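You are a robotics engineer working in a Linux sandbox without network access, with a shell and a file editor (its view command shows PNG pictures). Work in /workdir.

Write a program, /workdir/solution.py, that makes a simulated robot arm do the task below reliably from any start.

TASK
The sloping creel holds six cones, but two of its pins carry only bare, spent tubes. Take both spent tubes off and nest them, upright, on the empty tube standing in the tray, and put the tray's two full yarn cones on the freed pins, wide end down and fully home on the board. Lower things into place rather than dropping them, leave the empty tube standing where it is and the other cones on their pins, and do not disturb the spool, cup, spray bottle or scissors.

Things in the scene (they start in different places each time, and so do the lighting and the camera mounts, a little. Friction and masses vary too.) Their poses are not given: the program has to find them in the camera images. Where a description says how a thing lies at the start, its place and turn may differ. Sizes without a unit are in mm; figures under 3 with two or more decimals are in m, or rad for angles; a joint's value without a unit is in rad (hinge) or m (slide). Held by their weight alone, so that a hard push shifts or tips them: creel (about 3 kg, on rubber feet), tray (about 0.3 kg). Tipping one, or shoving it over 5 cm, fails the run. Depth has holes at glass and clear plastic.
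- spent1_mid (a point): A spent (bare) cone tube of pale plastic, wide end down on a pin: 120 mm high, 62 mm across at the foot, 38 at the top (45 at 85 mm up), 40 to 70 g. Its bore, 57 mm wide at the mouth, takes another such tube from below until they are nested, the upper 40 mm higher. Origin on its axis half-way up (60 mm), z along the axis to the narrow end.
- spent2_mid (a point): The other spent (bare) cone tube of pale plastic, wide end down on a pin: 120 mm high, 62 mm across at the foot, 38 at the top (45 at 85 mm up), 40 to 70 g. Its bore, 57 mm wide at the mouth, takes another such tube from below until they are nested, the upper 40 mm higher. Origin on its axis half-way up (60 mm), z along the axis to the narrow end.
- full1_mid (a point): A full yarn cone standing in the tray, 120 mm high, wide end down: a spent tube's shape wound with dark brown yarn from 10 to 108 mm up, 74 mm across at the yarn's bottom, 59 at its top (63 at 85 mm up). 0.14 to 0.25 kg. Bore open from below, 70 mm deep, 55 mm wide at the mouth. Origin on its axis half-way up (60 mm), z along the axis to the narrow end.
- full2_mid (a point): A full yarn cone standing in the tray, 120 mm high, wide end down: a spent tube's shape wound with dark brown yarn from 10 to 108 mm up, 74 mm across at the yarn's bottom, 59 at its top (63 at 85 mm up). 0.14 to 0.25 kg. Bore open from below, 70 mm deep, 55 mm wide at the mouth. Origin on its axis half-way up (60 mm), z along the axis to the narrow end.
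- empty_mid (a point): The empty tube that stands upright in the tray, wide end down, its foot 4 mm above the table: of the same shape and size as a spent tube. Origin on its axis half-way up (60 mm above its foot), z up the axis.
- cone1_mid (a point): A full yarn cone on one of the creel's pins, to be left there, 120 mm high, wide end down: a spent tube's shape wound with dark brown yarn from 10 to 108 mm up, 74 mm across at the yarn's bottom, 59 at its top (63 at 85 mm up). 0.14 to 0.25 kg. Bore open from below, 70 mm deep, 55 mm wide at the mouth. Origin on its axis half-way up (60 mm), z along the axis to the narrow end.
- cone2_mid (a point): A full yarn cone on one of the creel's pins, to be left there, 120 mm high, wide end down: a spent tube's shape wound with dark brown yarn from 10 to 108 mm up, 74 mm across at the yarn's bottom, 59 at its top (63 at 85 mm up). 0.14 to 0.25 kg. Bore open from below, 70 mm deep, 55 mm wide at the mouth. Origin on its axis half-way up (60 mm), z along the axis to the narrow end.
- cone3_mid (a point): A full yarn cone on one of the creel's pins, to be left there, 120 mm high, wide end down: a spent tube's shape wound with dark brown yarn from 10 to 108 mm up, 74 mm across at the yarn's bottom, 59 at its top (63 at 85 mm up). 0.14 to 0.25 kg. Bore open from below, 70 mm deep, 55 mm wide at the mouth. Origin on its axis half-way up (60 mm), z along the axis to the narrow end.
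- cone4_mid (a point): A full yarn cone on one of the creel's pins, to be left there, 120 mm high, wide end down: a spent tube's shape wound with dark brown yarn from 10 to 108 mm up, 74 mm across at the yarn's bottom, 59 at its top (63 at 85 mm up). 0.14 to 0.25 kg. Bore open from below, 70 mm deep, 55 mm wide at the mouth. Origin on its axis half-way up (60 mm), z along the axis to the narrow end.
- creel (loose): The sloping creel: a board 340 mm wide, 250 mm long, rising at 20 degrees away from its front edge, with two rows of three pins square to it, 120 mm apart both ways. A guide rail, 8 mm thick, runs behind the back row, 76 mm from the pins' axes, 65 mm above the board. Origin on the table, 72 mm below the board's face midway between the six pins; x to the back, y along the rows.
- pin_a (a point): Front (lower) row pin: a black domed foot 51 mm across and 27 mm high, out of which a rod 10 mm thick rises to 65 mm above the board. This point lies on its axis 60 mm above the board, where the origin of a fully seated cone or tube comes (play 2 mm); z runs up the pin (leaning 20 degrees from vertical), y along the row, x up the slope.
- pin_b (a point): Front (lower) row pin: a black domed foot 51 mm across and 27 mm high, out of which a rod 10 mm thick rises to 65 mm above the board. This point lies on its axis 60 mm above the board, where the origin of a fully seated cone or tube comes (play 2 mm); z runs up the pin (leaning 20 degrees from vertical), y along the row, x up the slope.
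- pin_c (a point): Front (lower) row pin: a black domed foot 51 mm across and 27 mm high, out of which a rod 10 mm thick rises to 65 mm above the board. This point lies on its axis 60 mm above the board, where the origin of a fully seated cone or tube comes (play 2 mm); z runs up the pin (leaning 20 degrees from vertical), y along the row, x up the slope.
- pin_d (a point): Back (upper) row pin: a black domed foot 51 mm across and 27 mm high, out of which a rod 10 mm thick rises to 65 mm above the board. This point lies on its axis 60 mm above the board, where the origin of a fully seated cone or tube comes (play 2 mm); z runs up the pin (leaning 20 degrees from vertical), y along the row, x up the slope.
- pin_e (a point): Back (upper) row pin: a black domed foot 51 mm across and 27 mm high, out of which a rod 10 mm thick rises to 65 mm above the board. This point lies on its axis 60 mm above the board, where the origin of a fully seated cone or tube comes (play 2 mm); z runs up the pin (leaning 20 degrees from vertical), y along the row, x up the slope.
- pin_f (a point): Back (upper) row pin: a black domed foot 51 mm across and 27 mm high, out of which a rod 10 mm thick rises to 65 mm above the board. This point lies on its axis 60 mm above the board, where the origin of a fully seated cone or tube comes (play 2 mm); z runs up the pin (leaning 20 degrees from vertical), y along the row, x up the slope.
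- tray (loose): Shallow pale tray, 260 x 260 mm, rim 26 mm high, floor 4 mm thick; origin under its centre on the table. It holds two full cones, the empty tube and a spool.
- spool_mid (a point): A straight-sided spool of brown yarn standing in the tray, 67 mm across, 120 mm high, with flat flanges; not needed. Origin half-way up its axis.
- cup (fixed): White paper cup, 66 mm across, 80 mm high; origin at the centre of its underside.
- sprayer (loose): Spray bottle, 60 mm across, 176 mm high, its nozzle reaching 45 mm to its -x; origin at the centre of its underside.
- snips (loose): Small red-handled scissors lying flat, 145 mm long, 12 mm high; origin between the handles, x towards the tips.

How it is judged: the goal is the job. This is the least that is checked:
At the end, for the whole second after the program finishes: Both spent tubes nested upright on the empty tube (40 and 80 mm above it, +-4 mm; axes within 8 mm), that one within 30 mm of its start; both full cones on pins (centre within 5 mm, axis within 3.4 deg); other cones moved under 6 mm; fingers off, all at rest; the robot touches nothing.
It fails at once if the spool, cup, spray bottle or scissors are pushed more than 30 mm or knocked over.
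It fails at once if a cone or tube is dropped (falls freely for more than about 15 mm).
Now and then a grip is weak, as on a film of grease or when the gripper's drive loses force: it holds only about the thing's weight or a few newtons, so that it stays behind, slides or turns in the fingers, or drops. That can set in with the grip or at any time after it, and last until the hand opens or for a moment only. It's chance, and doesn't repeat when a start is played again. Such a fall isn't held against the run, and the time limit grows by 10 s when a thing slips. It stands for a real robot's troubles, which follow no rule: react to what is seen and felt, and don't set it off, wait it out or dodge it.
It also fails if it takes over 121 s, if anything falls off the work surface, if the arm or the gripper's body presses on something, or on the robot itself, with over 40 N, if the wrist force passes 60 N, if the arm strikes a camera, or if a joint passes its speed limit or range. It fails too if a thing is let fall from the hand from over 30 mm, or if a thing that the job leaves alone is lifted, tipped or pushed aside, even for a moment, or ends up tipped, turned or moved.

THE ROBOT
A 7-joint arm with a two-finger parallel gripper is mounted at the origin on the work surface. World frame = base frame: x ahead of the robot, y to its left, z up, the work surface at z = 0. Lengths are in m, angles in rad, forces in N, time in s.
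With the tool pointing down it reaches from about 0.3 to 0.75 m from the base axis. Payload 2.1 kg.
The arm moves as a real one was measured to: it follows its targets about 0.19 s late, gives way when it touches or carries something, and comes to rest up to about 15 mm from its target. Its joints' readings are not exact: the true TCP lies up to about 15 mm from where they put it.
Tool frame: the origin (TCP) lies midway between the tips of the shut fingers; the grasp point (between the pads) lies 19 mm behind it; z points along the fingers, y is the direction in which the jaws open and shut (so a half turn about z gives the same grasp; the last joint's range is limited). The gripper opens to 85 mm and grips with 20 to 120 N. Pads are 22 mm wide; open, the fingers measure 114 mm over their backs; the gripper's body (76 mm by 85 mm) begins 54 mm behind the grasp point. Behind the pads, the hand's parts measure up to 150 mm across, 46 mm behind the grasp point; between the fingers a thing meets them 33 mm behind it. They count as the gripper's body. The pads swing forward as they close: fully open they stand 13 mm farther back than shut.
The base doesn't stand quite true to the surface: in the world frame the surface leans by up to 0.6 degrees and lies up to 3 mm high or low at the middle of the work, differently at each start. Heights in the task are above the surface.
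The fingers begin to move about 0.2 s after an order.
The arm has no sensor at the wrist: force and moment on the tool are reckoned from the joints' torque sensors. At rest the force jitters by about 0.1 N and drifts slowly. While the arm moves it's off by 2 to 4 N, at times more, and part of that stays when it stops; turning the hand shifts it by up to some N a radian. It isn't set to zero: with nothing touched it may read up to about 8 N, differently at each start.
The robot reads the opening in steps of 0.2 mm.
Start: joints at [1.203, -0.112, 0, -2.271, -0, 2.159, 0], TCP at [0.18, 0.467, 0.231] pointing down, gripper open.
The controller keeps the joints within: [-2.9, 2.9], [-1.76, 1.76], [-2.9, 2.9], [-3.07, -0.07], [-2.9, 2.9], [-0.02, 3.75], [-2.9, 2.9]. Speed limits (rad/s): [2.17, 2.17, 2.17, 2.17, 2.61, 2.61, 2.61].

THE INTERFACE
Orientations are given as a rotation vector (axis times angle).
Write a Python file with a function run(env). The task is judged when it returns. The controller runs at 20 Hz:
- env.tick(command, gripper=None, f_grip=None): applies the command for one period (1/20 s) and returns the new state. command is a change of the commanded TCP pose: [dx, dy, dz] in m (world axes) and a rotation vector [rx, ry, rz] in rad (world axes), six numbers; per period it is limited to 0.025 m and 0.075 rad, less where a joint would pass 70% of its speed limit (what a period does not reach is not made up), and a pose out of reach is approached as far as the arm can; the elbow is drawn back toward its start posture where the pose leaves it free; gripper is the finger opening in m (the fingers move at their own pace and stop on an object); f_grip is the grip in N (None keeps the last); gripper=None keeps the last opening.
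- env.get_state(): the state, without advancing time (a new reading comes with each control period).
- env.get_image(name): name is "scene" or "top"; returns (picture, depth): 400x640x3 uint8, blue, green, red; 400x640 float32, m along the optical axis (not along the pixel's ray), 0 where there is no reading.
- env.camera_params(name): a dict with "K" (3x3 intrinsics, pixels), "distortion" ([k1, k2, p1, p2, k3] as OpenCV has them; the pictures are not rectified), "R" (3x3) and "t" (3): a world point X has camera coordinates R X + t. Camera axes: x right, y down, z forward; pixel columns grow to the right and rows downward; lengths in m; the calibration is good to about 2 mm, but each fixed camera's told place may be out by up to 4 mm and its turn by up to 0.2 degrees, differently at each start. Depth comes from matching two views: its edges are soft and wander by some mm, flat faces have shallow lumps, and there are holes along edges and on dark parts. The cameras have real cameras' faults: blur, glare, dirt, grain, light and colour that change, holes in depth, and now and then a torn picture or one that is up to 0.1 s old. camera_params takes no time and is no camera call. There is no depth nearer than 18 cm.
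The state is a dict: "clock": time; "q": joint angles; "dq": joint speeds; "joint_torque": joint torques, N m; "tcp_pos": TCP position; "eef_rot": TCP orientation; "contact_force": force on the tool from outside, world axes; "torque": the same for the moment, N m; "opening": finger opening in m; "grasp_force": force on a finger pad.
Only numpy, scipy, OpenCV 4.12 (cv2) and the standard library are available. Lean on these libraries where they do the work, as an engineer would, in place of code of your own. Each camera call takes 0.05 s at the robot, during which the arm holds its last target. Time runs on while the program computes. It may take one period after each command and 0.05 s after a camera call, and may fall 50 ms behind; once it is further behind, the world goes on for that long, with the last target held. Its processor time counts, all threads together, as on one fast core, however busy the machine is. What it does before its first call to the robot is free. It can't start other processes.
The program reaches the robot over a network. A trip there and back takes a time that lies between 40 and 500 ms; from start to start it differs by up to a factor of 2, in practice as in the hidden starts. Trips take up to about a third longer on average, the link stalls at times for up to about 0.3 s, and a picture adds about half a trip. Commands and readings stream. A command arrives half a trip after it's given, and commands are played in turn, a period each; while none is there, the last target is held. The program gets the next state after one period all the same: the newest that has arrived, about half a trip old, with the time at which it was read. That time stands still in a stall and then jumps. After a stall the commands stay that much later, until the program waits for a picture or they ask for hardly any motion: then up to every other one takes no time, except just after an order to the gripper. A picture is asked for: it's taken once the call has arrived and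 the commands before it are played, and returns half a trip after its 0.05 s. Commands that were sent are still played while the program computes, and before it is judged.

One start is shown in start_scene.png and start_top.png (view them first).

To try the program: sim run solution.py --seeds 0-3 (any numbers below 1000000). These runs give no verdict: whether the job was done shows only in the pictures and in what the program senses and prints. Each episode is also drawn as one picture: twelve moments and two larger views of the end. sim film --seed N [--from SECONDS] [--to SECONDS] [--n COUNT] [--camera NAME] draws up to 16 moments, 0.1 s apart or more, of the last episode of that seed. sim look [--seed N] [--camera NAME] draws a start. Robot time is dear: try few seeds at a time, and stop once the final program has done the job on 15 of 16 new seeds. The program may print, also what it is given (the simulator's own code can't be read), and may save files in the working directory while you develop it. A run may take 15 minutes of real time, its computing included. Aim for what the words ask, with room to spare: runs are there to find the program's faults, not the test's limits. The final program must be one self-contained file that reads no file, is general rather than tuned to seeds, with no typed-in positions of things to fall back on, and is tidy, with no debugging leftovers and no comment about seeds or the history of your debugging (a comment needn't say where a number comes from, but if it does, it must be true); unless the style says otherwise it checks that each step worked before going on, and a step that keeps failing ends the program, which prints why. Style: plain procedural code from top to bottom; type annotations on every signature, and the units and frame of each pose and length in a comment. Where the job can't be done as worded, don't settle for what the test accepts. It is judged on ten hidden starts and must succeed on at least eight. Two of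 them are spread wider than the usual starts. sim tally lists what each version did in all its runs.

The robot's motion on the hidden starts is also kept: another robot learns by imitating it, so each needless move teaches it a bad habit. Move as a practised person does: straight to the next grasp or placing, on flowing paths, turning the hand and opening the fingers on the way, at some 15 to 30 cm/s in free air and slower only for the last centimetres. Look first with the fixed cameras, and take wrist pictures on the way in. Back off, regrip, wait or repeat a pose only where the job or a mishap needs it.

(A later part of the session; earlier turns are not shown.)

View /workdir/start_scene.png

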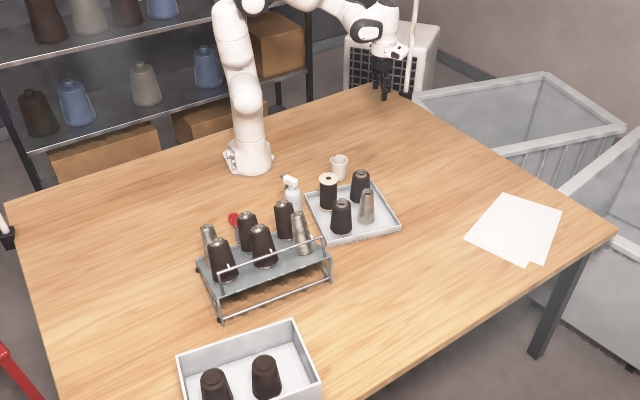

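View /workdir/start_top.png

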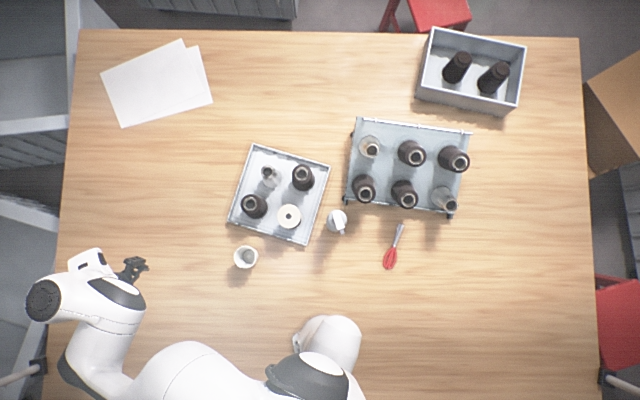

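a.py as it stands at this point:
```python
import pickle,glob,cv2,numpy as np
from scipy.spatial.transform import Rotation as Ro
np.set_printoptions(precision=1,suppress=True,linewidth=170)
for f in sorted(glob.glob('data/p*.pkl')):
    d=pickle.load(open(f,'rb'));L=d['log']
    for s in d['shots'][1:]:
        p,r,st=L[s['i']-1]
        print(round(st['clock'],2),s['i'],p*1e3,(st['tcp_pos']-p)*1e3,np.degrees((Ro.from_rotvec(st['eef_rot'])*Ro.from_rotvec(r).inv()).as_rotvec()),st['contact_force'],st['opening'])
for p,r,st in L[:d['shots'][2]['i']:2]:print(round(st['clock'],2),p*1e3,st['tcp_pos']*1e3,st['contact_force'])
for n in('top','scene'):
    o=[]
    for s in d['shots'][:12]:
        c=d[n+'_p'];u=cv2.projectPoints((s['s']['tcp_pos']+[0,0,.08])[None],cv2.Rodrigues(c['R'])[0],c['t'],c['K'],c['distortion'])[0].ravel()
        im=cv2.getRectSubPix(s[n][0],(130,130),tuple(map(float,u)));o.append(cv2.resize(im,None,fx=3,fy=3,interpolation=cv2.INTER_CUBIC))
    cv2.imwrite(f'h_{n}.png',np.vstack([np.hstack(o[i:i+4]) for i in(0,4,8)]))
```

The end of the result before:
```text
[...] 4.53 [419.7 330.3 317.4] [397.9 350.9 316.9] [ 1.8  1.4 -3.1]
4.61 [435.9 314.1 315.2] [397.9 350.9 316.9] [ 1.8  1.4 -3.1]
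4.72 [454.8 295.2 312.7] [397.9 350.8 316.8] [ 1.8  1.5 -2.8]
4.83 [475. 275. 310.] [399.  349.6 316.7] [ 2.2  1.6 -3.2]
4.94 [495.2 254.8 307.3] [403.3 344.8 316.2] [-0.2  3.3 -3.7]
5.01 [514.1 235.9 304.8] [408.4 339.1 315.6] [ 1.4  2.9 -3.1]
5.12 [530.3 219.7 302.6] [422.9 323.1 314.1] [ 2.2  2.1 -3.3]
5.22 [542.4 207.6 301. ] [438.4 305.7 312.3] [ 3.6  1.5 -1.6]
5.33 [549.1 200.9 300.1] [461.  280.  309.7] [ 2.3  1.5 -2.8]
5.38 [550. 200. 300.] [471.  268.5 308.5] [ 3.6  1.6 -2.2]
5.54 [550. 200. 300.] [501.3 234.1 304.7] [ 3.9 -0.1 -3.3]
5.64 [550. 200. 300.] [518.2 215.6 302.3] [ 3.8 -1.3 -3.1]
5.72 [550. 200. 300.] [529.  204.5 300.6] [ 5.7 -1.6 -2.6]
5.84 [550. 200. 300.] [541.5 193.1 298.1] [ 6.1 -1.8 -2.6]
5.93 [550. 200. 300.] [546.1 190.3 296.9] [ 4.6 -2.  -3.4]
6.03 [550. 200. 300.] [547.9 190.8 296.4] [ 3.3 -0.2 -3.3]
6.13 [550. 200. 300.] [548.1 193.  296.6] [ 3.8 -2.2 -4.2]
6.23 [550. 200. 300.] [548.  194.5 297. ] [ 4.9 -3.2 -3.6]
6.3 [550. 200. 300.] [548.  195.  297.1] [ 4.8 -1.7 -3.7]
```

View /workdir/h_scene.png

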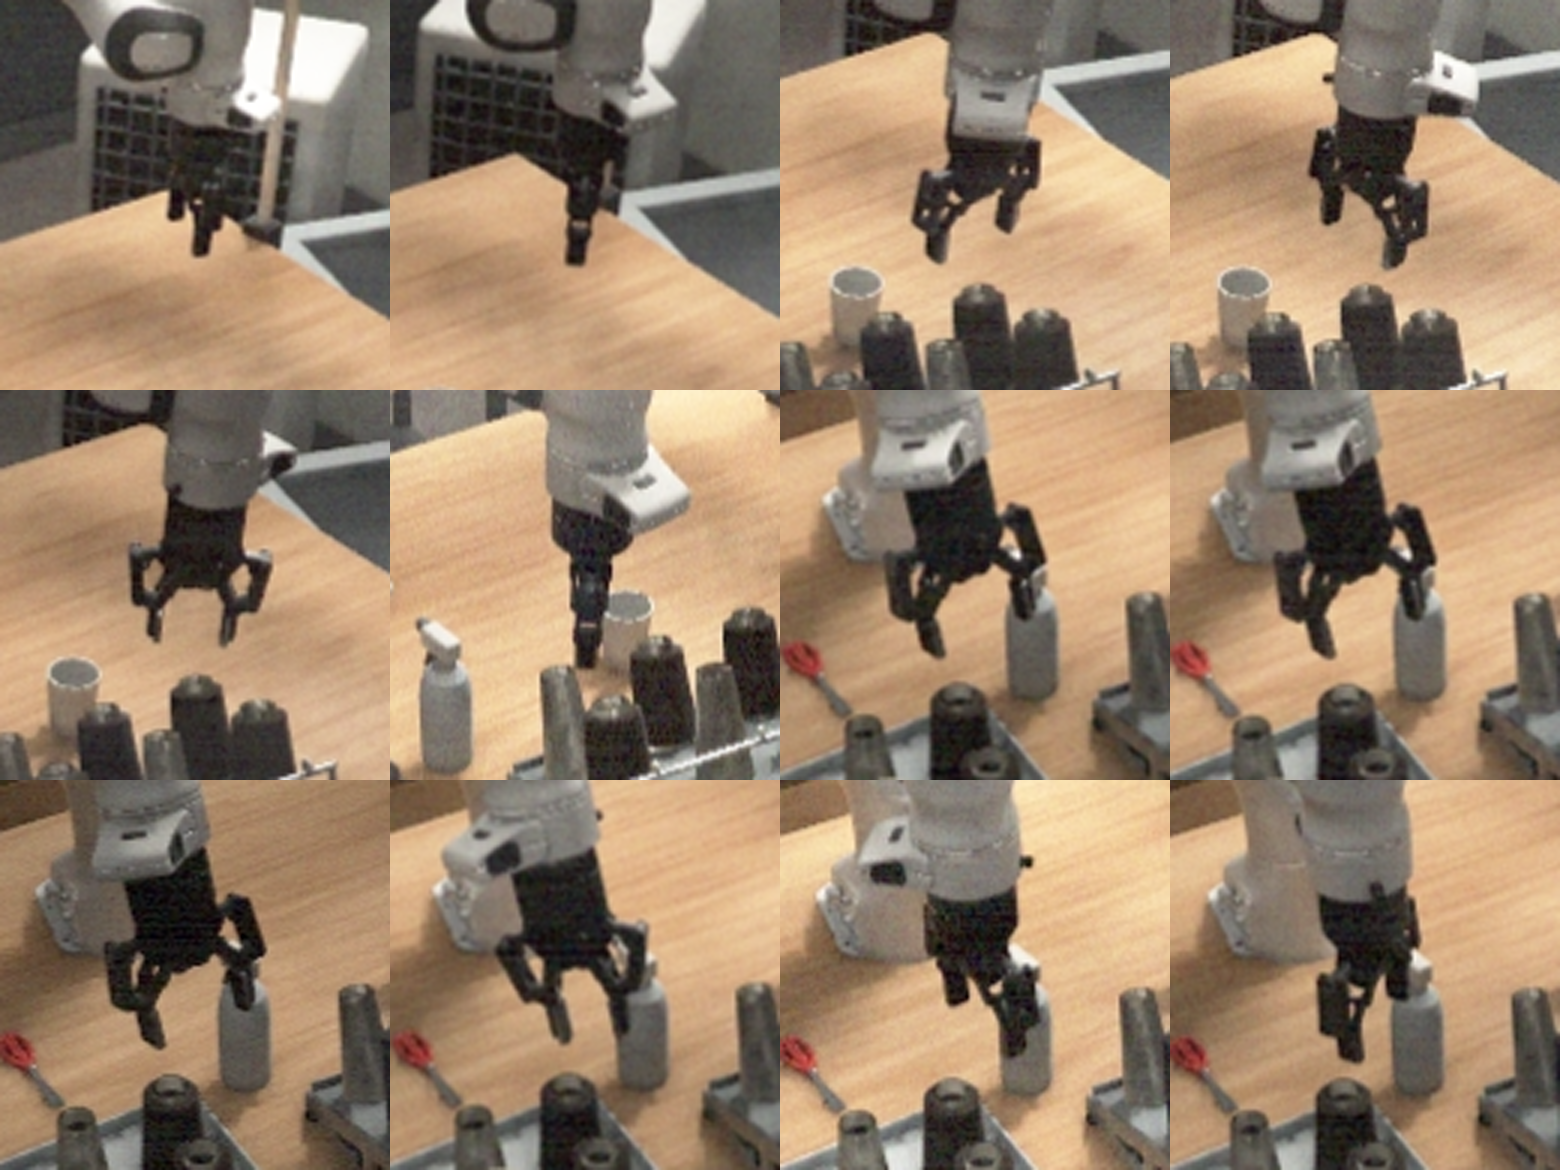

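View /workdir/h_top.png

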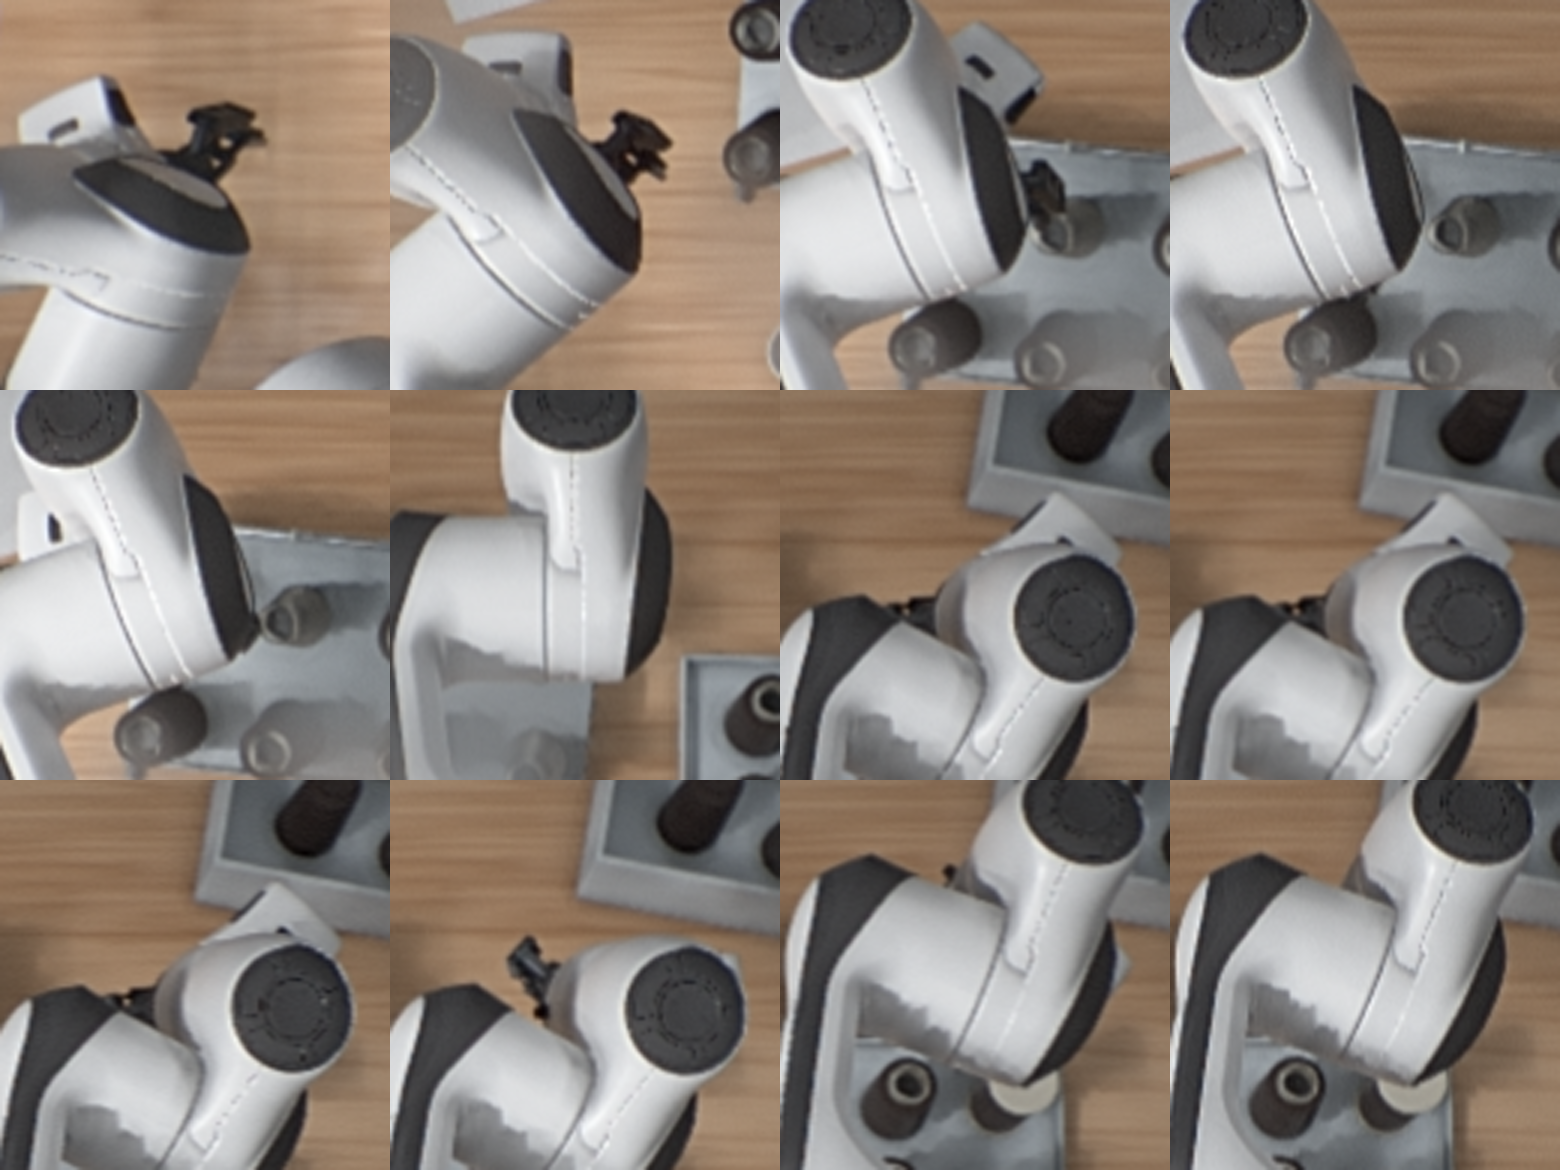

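```bash
cd /workdir; cat > u.py <<'E'
import pickle,glob,cv2,numpy as np
from scipy.spatial.transform import Rotation as Ro
np.set_printoptions(precision=2,suppress=True,linewidth=170)
def cloud(p,dep):
    v,u=np.mgrid[:400,:640]
    xy=cv2.undistortPoints(np.stack([u,v],-1).reshape(-1,1,2).astype(np.float32),p['K'],p['distortion']).reshape(400,640,2)
    c=np.dstack([xy*dep[...,None],dep])
    return (c-p['t'])@p['R']
def scat(sets,ax,lim,sc=3):
    (a0,a1),(b0,b1)=lim
    im=np.full((int((b1-b0)*sc),int((a1-a0)*sc),3),255,np.uint8)
    for g in range(-1000,1000,20):
        c=(150,)*3 if g%100==0 else (225,)*3
        cv2.line(im,(int((g-a0)*sc),0),(int((g-a0)*sc),9999),c);cv2.line(im,(0,int((g-b0)*sc)),(9999,int((g-b0)*sc)),c)
    cols=[(255,0,0),(0,0,255),(0,160,0),(0,0,0),(200,0,200),(0,160,200),(200,160,0)]
    for k,P in enumerate(sets):
        for p in P*1e3: cv2.circle(im,(int((p[ax[0]]-a0)*sc),int((p[ax[1]]-b0)*sc)),1,cols[k%7],-1)
    return im
DH=[(0,.333,0),(0,0,-np.pi/2),(0,.316,np.pi/2),(.0825,0,np.pi/2),(-.0825,.384,-np.pi/2),(0,0,np.pi/2),(.088,0,np.pi/2)]
def fk(q,L=.107):
    T=np.eye(4);Z=[];O=[]
    for (a,d,al),t in zip(DH,q):
        ca,sa,c,s=np.cos(al),np.sin(al),np.cos(t),np.sin(t)
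        T=T@np.array([[c,-s,0,a],[s*ca,c*ca,-sa,-d*sa],[s*sa,c*sa,ca,d*ca],[0,0,0,1]]);Z.append(T[:3,2]);O.append(T[:3,3])
    p=T[:3,3]+L*T[:3,2];Z=np.array(Z)
    return p,T[:3,:3],np.vstack([np.cross(Z,p-np.array(O)).T,Z.T])
E
cat > a.py <<'E'
from u import *
rows=[]
for f in sorted(glob.glob('data/p*.pkl')):
    d=pickle.load(open(f,'rb'));S=[]
    for s in d['shots']:
        st=s['s'];R=Ro.from_rotvec(st['eef_rot']).as_matrix()
        p,Rf,J=fk(st['q']);print((st['tcp_pos']-p)@Rf*1e3,Ro.from_matrix(Rf.T@R).as_rotvec(),st['q'])
        if st['opening']<.08 or s['i']==0:continue
        P=(cloud(d['scene_p'],s['scene'][1])[s['scene'][1]>0]-st['tcp_pos'])@R
        S.append(P[(abs(P[:,0])<.1)&(abs(P[:,1])<.1)&(P[:,2]<.02)&(P[:,2]>-.25)])
    rows.append(np.hstack([scat(S,(1,2),((-100,100),(-250,20))),scat(S,(0,2),((-100,100),(-250,20))),scat([P[(P[:,2]<-.1)&(P[:,2]>-.145)] for P in S],(0,1),((-100,100),(-135,135)))]))
cv2.imwrite('z.png',np.vstack(rows))
E
python3 a.py
```

View /workdir/z.png

```text
[ -0.   -0.  173.4] [ 0. -0. -0.] [ 1.2  -0.11  0.   -2.27  0.    2.16 -0.  ]
[  0.   -0.  173.4] [ 0. -0.  0.] [ 0.9  -0.1  -0.18 -2.03 -0.01  1.95 -0.05]
[ -0.   -0.  173.4] [ 0. -0.  0.] [ 0.56  0.08 -0.22 -1.87 -0.    1.95  0.32]
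[  0.   -0.  173.4] [ 0.  0. -0.] [ 0.4   0.08 -0.05 -1.87 -0.    1.95 -1.21]
[  0.    0.  173.4] [-0.  0.  0.] [ 0.36  0.08 -0.01 -1.87 -0.    1.95 -2.08]
[  0.   -0.  173.4] [0. 0. 0.] [ 0.12  0.01 -0.12 -1.95 -0.    1.95 -0.89]
[  0.   -0.  173.4] [0. 0. 0.] [-0.19 -0.11 -0.19 -2.2   0.14  2.39 -0.5 ]
[  0.   -0.  173.4] [0. 0. 0.] [-0.26 -0.11 -0.13 -2.2   0.15  2.39 -0.5 ]
[  0.   -0.  173.4] [0. 0. 0.] [-0.29 -0.11 -0.09 -2.2   0.15  2.39 -0.49]
[ -0.   -0.  173.4] [ 0. -0.  0.] [-0.36 -0.11 -0.03 -2.2   0.17  2.39  0.27]
[ -0.   -0.  173.4] [ 0. -0.  0.] [-0.37  0.08  0.02 -1.88  0.02  1.96  1.2 ]
[ -0.    0.  173.4] [-0. -0.  0.] [-0.35  0.08 -0.   -1.88  0.02  1.96  2.24]
[  0.   -0.  173.4] [ 0. -0.  0.] [-0.48  0.54  0.07 -1.21 -0.03  1.75  0.3 ]
[ -0.   -0.  173.4] [ 0. -0. -0.] [-0.48 -0.31  0.02 -2.29 -0.02  1.96  0.26]
[  0.   -0.  173.4] [ 0.  0. -0.] [ 1.2  -0.11  0.   -2.27 -0.    2.16  0.  ]
[ -0.   -0.  173.4] [0. 0. 0.] [ 0.91 -0.1  -0.18 -2.03 -0.01  1.95 -0.05]
[ -0.   -0.  173.4] [ 0. -0.  0.] [ 0.57  0.08 -0.22 -1.87 -0.    1.95  0.32]
[  0.   -0.  173.4] [ 0.  0. -0.] [ 0.4   0.08 -0.05 -1.87 -0.    1.95 -1.21]
[  0.    0.  173.4] [-0.  0.  0.] [ 0.36  0.08 -0.01 -1.87 -0.    1.95 -2.08]
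[  0.   -0.  173.4] [0. 0. 0.] [ 0.12  0.01 -0.12 -1.95 -0.    1.95 -0.89]
[  0.   -0.  173.4] [0. 0. 0.] [-0.19 -0.11 -0.19 -2.2   0.14  2.39 -0.5 ]
[  0.   -0.  173.4] [0. 0. 0.] [-0.25 -0.11 -0.13 -2.2   0.15  2.39 -0.5 ]
[  0.   -0.  173.4] [0. 0. 0.] [-0.28 -0.11 -0.09 -2.2   0.15  2.39 -0.49]
[ -0.   -0.  173.4] [ 0. -0.  0.] [-0.36 -0.11 -0.03 -2.2   0.17  2.39  0.26]
[ -0.   -0.  173.4] [ 0. -0.  0.] [-0.37  0.08  0.02 -1.88  0.02  1.96  1.2 ]
[ -0.    0.  173.4] [-0. -0.  0.] [-0.35  0.08 -0.   -1.88  0.02  1.96  2.24]
[  0.   -0.  173.4] [ 0. -0.  0.] [-0.48  0.54  0.07 -1.21 -0.03  1.75  0.3 ]
[ -0.   -0.  173.4] [ 0. -0. -0.] [-0.48 -0.31  0.02 -2.29 -0.02  1.96  0.26]
```

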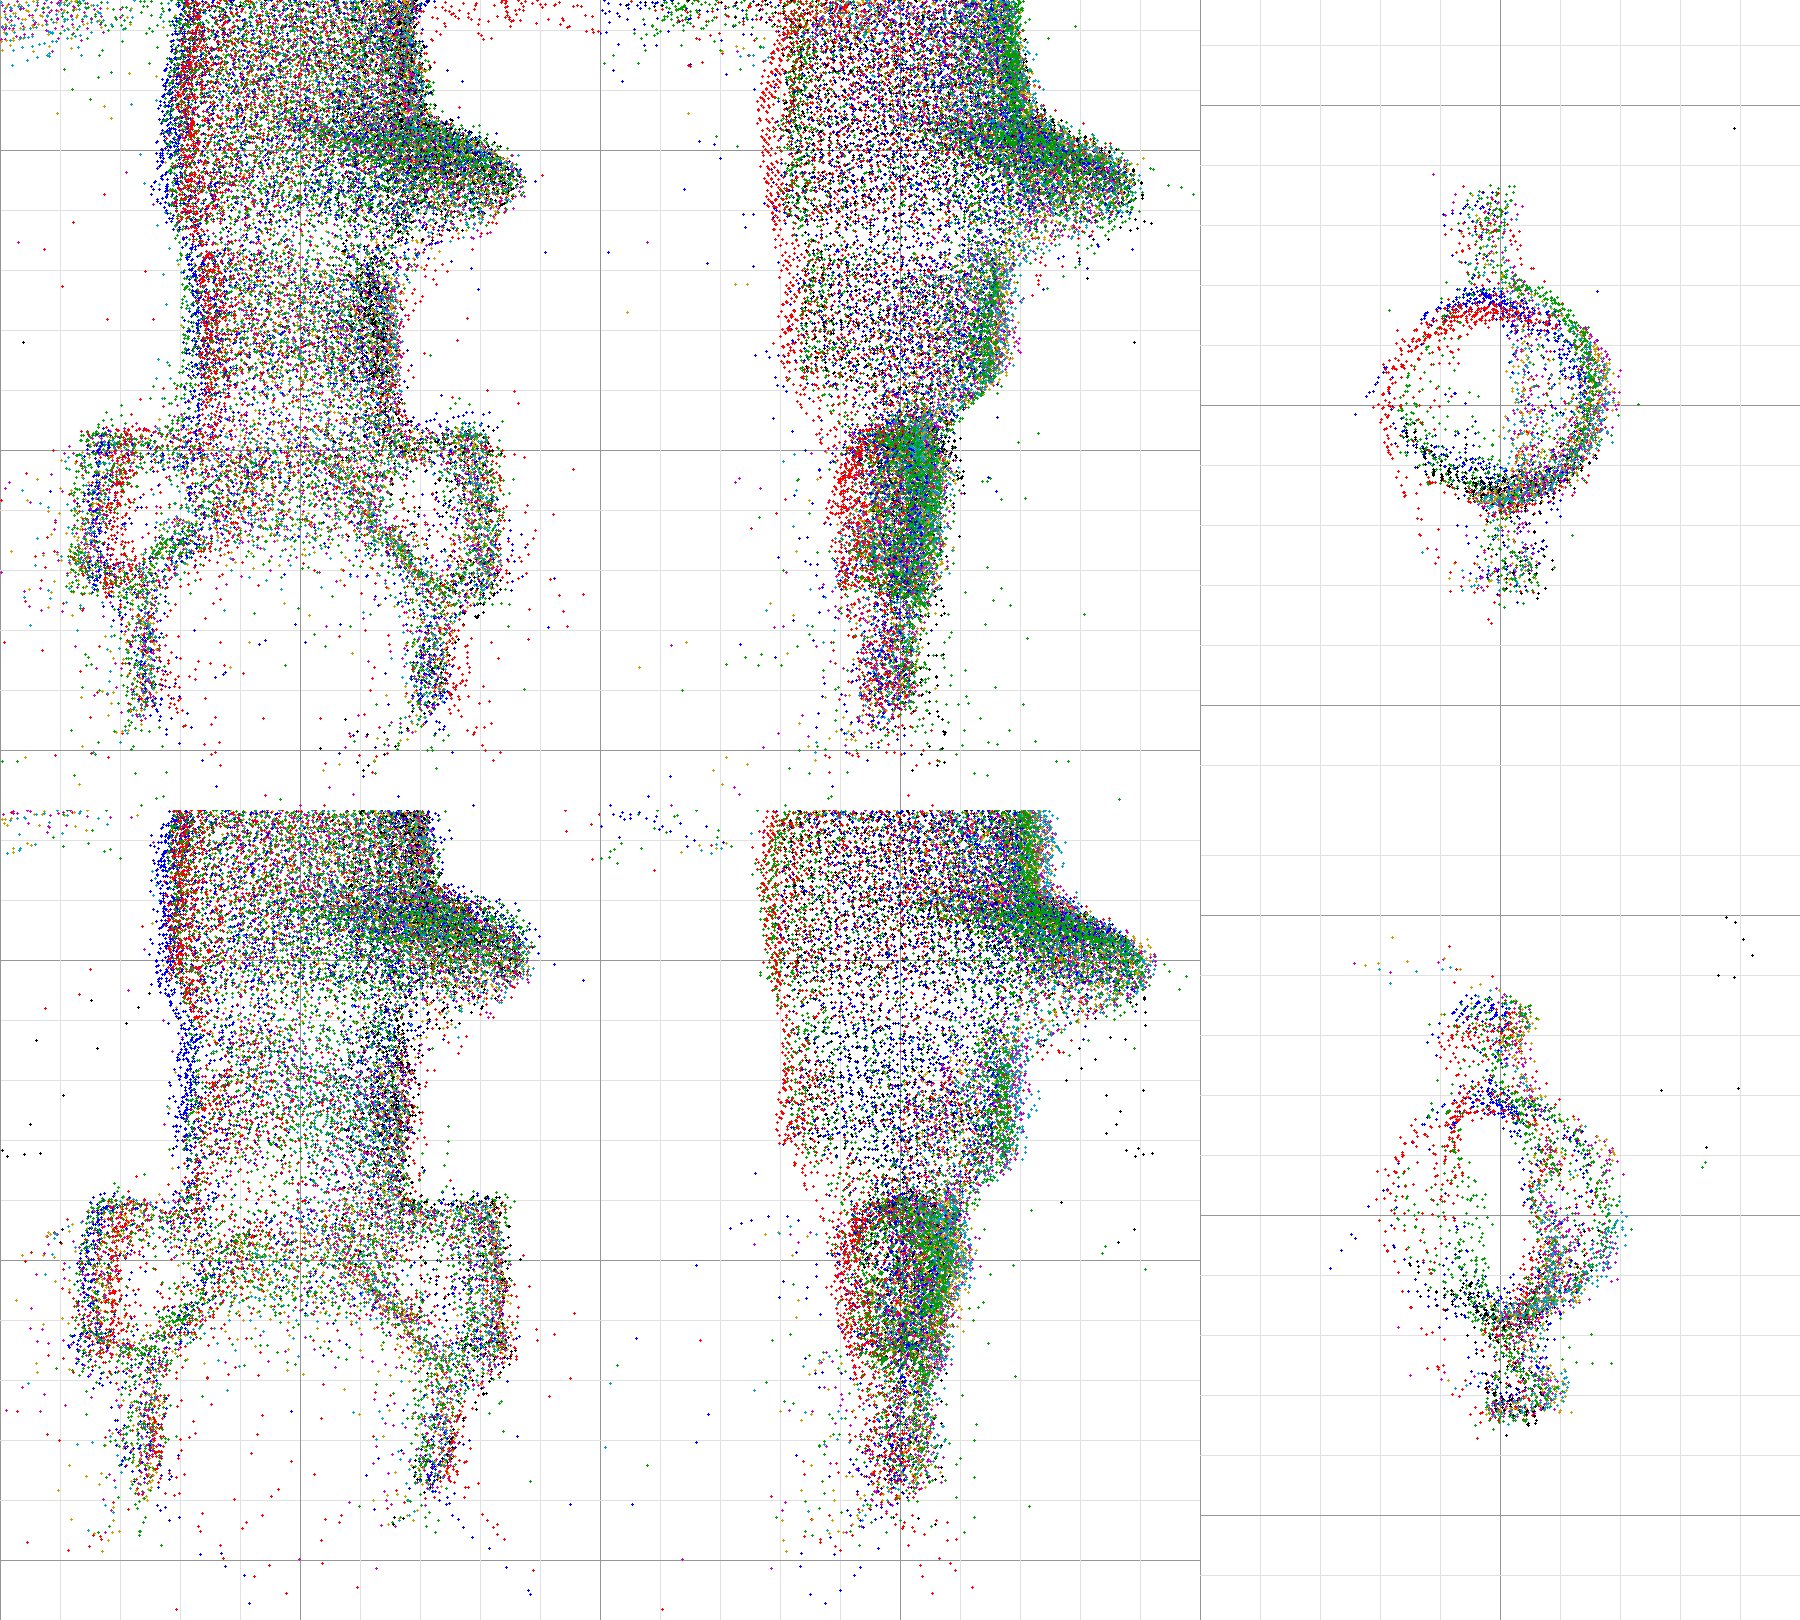

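```bash
cd /workdir; cat > a.py <<'E'
from u import *
from scipy.optimize import least_squares
from scipy import ndimage as ni
def good(dep):
    d=np.where(dep>0,dep,np.nan)
    hi=cv2.dilate(dep,np.ones((3,3)));lo=cv2.erode(np.where(dep>0,dep,9).astype(np.float32),np.ones((3,3)))
    return (dep>0)&(hi-lo<.03)
for f in sorted(glob.glob('data/g*.pkl')):
    d=pickle.load(open(f,'rb'));o=[]
    for n in('top','scene'):
      for k in(0,1):
        dep=d[n][k][1];P=cloud(d[n+'_p'],dep)[good(dep)]
        P=P[(abs(P[:,2])<.02)&(P[:,0]>.2)&(P[:,0]<.85)&(abs(P[:,1])<.55)]
        A=np.c_[P[:,0]-.55,P[:,1],np.ones(len(P))];c=np.linalg.lstsq(A,P[:,2])[0]
        o+=[c*1e3,round((A@c-P[:,2]).std()*1e3,1)]
      o.append(np.median(abs(d[n][0][1]-d[n][1][1])[150:300,200:450])*1e3)
    print(*o)
def box(P,c,h):
    q=abs(P-c)-h;return np.linalg.norm(np.maximum(q,0),axis=1)+np.minimum(q.max(1),0)
def cyl(r,z,R,z0,z1):
    q=np.c_[r-R,np.maximum(z0-z,z-z1)];return np.linalg.norm(np.maximum(q,0),axis=1)+np.minimum(q.max(1),0)
def sdf(P,t):
    x,y,z=P.T;r=np.hypot(x,y);M=np.c_[x,abs(y),z]
    u=(x+y)*.7071;v=(x-y)*.7071;a=t[0]/100;L=np.c_[u*np.cos(a)+(z+195)*np.sin(a),v,(z+195)*np.cos(a)-u*np.sin(a)]
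    K=np.c_[x,(M[:,1]-30)*.7071+(z+70)*.7071,(z+70)*.7071-(M[:,1]-30)*.7071]
    return np.min([cyl(r,z,t[1],-300,-173.4),cyl(r,z,t[2],-180,t[3]),box(P,[0,0,-100],t[4:7]),box(L,[t[7],0,t[8]],[40,t[9],t[10]]),
      box(M,[0,t[11],t[12]],t[13:16]),box(M,[0,t[16],-35],[t[17],t[18],22]),box(M,[0,40,t[19]],[t[20],20,5]),box(K,[0,0,t[21]],[t[22],25,t[23]])],0)
t0=np.array([35,42,35,-120,15,35,28,45,-15,28,14,62,-80,10,7,27,46,8,4,-100,8,0,15,4.])
S=[];I=[]
for f in sorted(glob.glob('data/p*.pkl')):
    d=pickle.load(open(f,'rb'))
    for s in d['shots']:
        st=s['s'];R=Ro.from_rotvec(st['eef_rot']).as_matrix()
        P=(cloud(d['scene_p'],s['scene'][1])[good(s['scene'][1])]-st['tcp_pos'])@R*1e3
        P=P[(np.hypot(P[:,0],P[:,1])<105)&(P[:,2]<(0 if st['opening']>.08 else -110))&(P[:,2]>-235)]
        S.append(P);I.append((R,st))
def res(v):
    return np.concatenate([sdf(P-o@R,v[:24]) for P,(R,_),o in zip(S,I,v[24:].reshape(-1,3))]+[(v[:24]-t0)*.3])
r=least_squares(res,np.r_[t0,np.zeros(3*len(S))],loss='soft_l1',f_scale=2,max_nfev=25)
print(r.x[:24].round(1).tolist(),r.fun.std())
for P,(R,st),o in zip(S,I,r.x[24:].reshape(-1,3)):
    r6=least_squares(lambda v:sdf((P-v[:3]@R)@Ro.from_rotvec(v[3:]@R/200).as_matrix(),r.x[:24]),np.r_[o,0,0,0],loss='soft_l1',f_scale=2).x
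    print(st['tcp_pos'],len(P),o,r6[:3],np.degrees(r6[3:]/200))
E
time python3 a.py
```

```text
[-6.91  4.03 -0.11] 4.4 [-7.05  3.88 -0.19] 4.4 3.3627152 [-2.94  0.16 -5.03] 5.6 [-3.63  0.93 -4.77] 5.6 4.8737526
[0.12 5.52 2.19] 4.1 [0.2  5.55 2.17] 4.1 3.313303 [-1.24  4.81 12.49] 3.6 [-0.26  4.67 12.69] 3.6 4.9765706
[0.21 9.29 0.37] 4.3 [0.12 9.51 0.41] 4.3 3.26854 [-0.74  6.84  1.41] 5.0 [-0.24  6.18  1.48] 5.0 5.2141547
[-6.78 -3.96 -0.22] 4.3 [-7.06 -3.98 -0.35] 4.3 3.3991337 [-6.95 -2.03  7.63] 4.2 [-7.34 -2.53  7.65] 4.2 5.2629113
[10.3   1.48 -1.01] 4.4 [ 9.97  1.64 -1.05] 4.4 3.3562183 [13.8   0.46 -4.49] 5.3 [13.5   0.95 -4.45] 5.2 5.0081015
[7.07 4.69 1.41] 4.3 [6.25 4.51 1.38] 4.3 3.2946467 [6.57 5.94 3.61] 4.7 [7.29 6.14 3.56] 4.9 5.0738454
[-5.57 -3.29  4.96] 3.9 [-6.11 -3.23  5.1 ] 4.0 3.3188462 [-3.99 -1.08  3.38] 4.8 [-4.03 -0.84  3.48] 4.7 5.2508116
[7.16 7.91 1.58] 4.2 [7.29 8.16 1.68] 4.1 3.3102036 [3.78 7.42 6.73] 4.1 [3.88 7.8  6.59] 4.1 4.8916936
[34.0, 43.5, 35.9, -117.0, 11.5, 31.7, 37.7, 42.9, -14.3, 34.8, 13.9, 64.0, -55.0, 16.6, 3.5, 54.9, 47.7, 23.4, 3.2, -102.0, 9.7, -7.2, 20.5, 3.0] 2.973130846850503
[0.18 0.47 0.23] 914 [-9.87  4.11  2.19] [-10.84  -1.32   2.54] [-1.8   0.49  1.76]
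[0.4  0.35 0.32] 1107 [-6.11  6.22 -0.34] [-7.57  5.76 -0.03] [-0.12  0.49  0.44]
[0.55 0.19 0.3 ] 1437 [-4.13  4.02 -4.29] [-5.31  1.21 -4.08] [-0.96  0.54  7.5 ]
[0.55 0.2  0.3 ] 1801 [-4.87  6.34  1.47] [-4.89  4.61  1.7 ] [-0.52  0.14  4.6 ]
[0.55 0.2  0.3 ] 1098 [-4.66  5.75 -1.04] [-8.38  0.58  0.22] [-1.57  1.15  0.43]
[ 0.56 -0.    0.3 ] 1611 [-2.93  6.36 -0.28] [-5.66  6.88  0.58] [0.5  0.83 4.59]
[ 0.55 -0.2   0.3 ] 2392 [-3.01  5.36 -1.92] [-0.82  3.11 -1.96] [-1.23 -0.75  0.97]
[ 0.56 -0.2   0.3 ] 2383 [-3.06  6.03 -1.22] [-3.19  5.73 -1.31] [-0.05  0.07 -0.37]
[ 0.56 -0.2   0.3 ] 2333 [-2.87  5.08 -1.48] [-4.04  4.89 -1.76] [-0.3   0.4   0.72]
[ 0.55 -0.2   0.3 ] 1648 [-2.98  5.16 -1.61] [-5.5   3.34 -2.88] [-0.19  0.9  -1.28]
[ 0.55 -0.2   0.3 ] 2063 [ 0.03  6.46 -2.17] [ 1.81  9.81 -0.91] [ 1.24 -0.54 -1.81]
[ 0.55 -0.2   0.3 ] 1794 [ 0.17  5.23 -3.55] [ 1.25  5.22 -3.64] [-0.01 -0.42  2.89]
[ 0.65 -0.3   0.3 ] 2852 [-0.5   4.69 -3.53] [-0.41  7.64 -2.81] [ 1.1  -0.11  0.47]
[ 0.4 -0.2  0.3] 1420 [-0.09  4.47 -2.5 ] [ 4.21 15.19  0.62] [ 3.27 -1.32  0.95]
[0.18 0.47 0.23] 721 [ 1.74  0.41 13.8 ] [-2.43 -3.39 15.11] [-1.21  1.6   1.3 ]
[0.4  0.35 0.32] 955 [-2.83  2.63 15.92] [-10.92  -2.25  18.84] [-1.23  2.52  4.79]
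[0.55 0.2  0.3 ] 1312 [-1.52  1.67 10.57] [-1.62  2.01 10.65] [ 0.19 -0.   -0.03]
[0.55 0.2  0.3 ] 1620 [-2.55  1.85 13.67] [-1.82  5.87 12.96] [ 1.51 -0.45 -0.08]
[0.55 0.2  0.3 ] 850 [-1.01  1.85 13.7 ] [-3.24  0.8  13.86] [-0.34  0.69 -0.69]
[ 0.56 -0.    0.3 ] 1339 [1.17 3.45 9.79] [ 0.69  1.71 10.  ] [-0.34  0.13  4.43]
[ 0.55 -0.2   0.3 ] 1919 [0.47 2.08 9.94] [ 1.33  2.08 10.11] [ 0.02 -0.31  0.  ]
[ 0.56 -0.2   0.3 ] 1732 [0.31 2.55 8.83] [0.54 3.31 9.02] [ 0.06 -0.17  0.96]
[ 0.56 -0.2   0.3 ] 1726 [0.49 2.81 9.41] [-1.48  4.9   9.57] [0.12 0.52 2.51]
[ 0.55 -0.2   0.3 ] 1501 [-0.25  1.32 10.48] [-4.09  2.74  9.75] [0.5  1.26 0.21]
[ 0.55 -0.2   0.3 ] 1699 [ 2.09  2.72 10.82] [ 1.85  5.29 11.29] [0.77 0.02 1.59]
[ 0.55 -0.2   0.3 ] 1265 [2.17 2.96 9.11] [3.75 3.56 9.18] [ 0.23 -0.62  2.68]
[ 0.65 -0.3   0.3 ] 2454 [1.67 1.09 8.35] [-0.89  4.45  9.26] [1.27 0.81 0.28]
[ 0.4 -0.2  0.3] 1277 [ 3.85  2.16 10.38] [6.16 1.29 9.95] [-0.25 -0.77  1.05]

real	1m4.447s
user	1m24.400s
sys	0m1.526s
```

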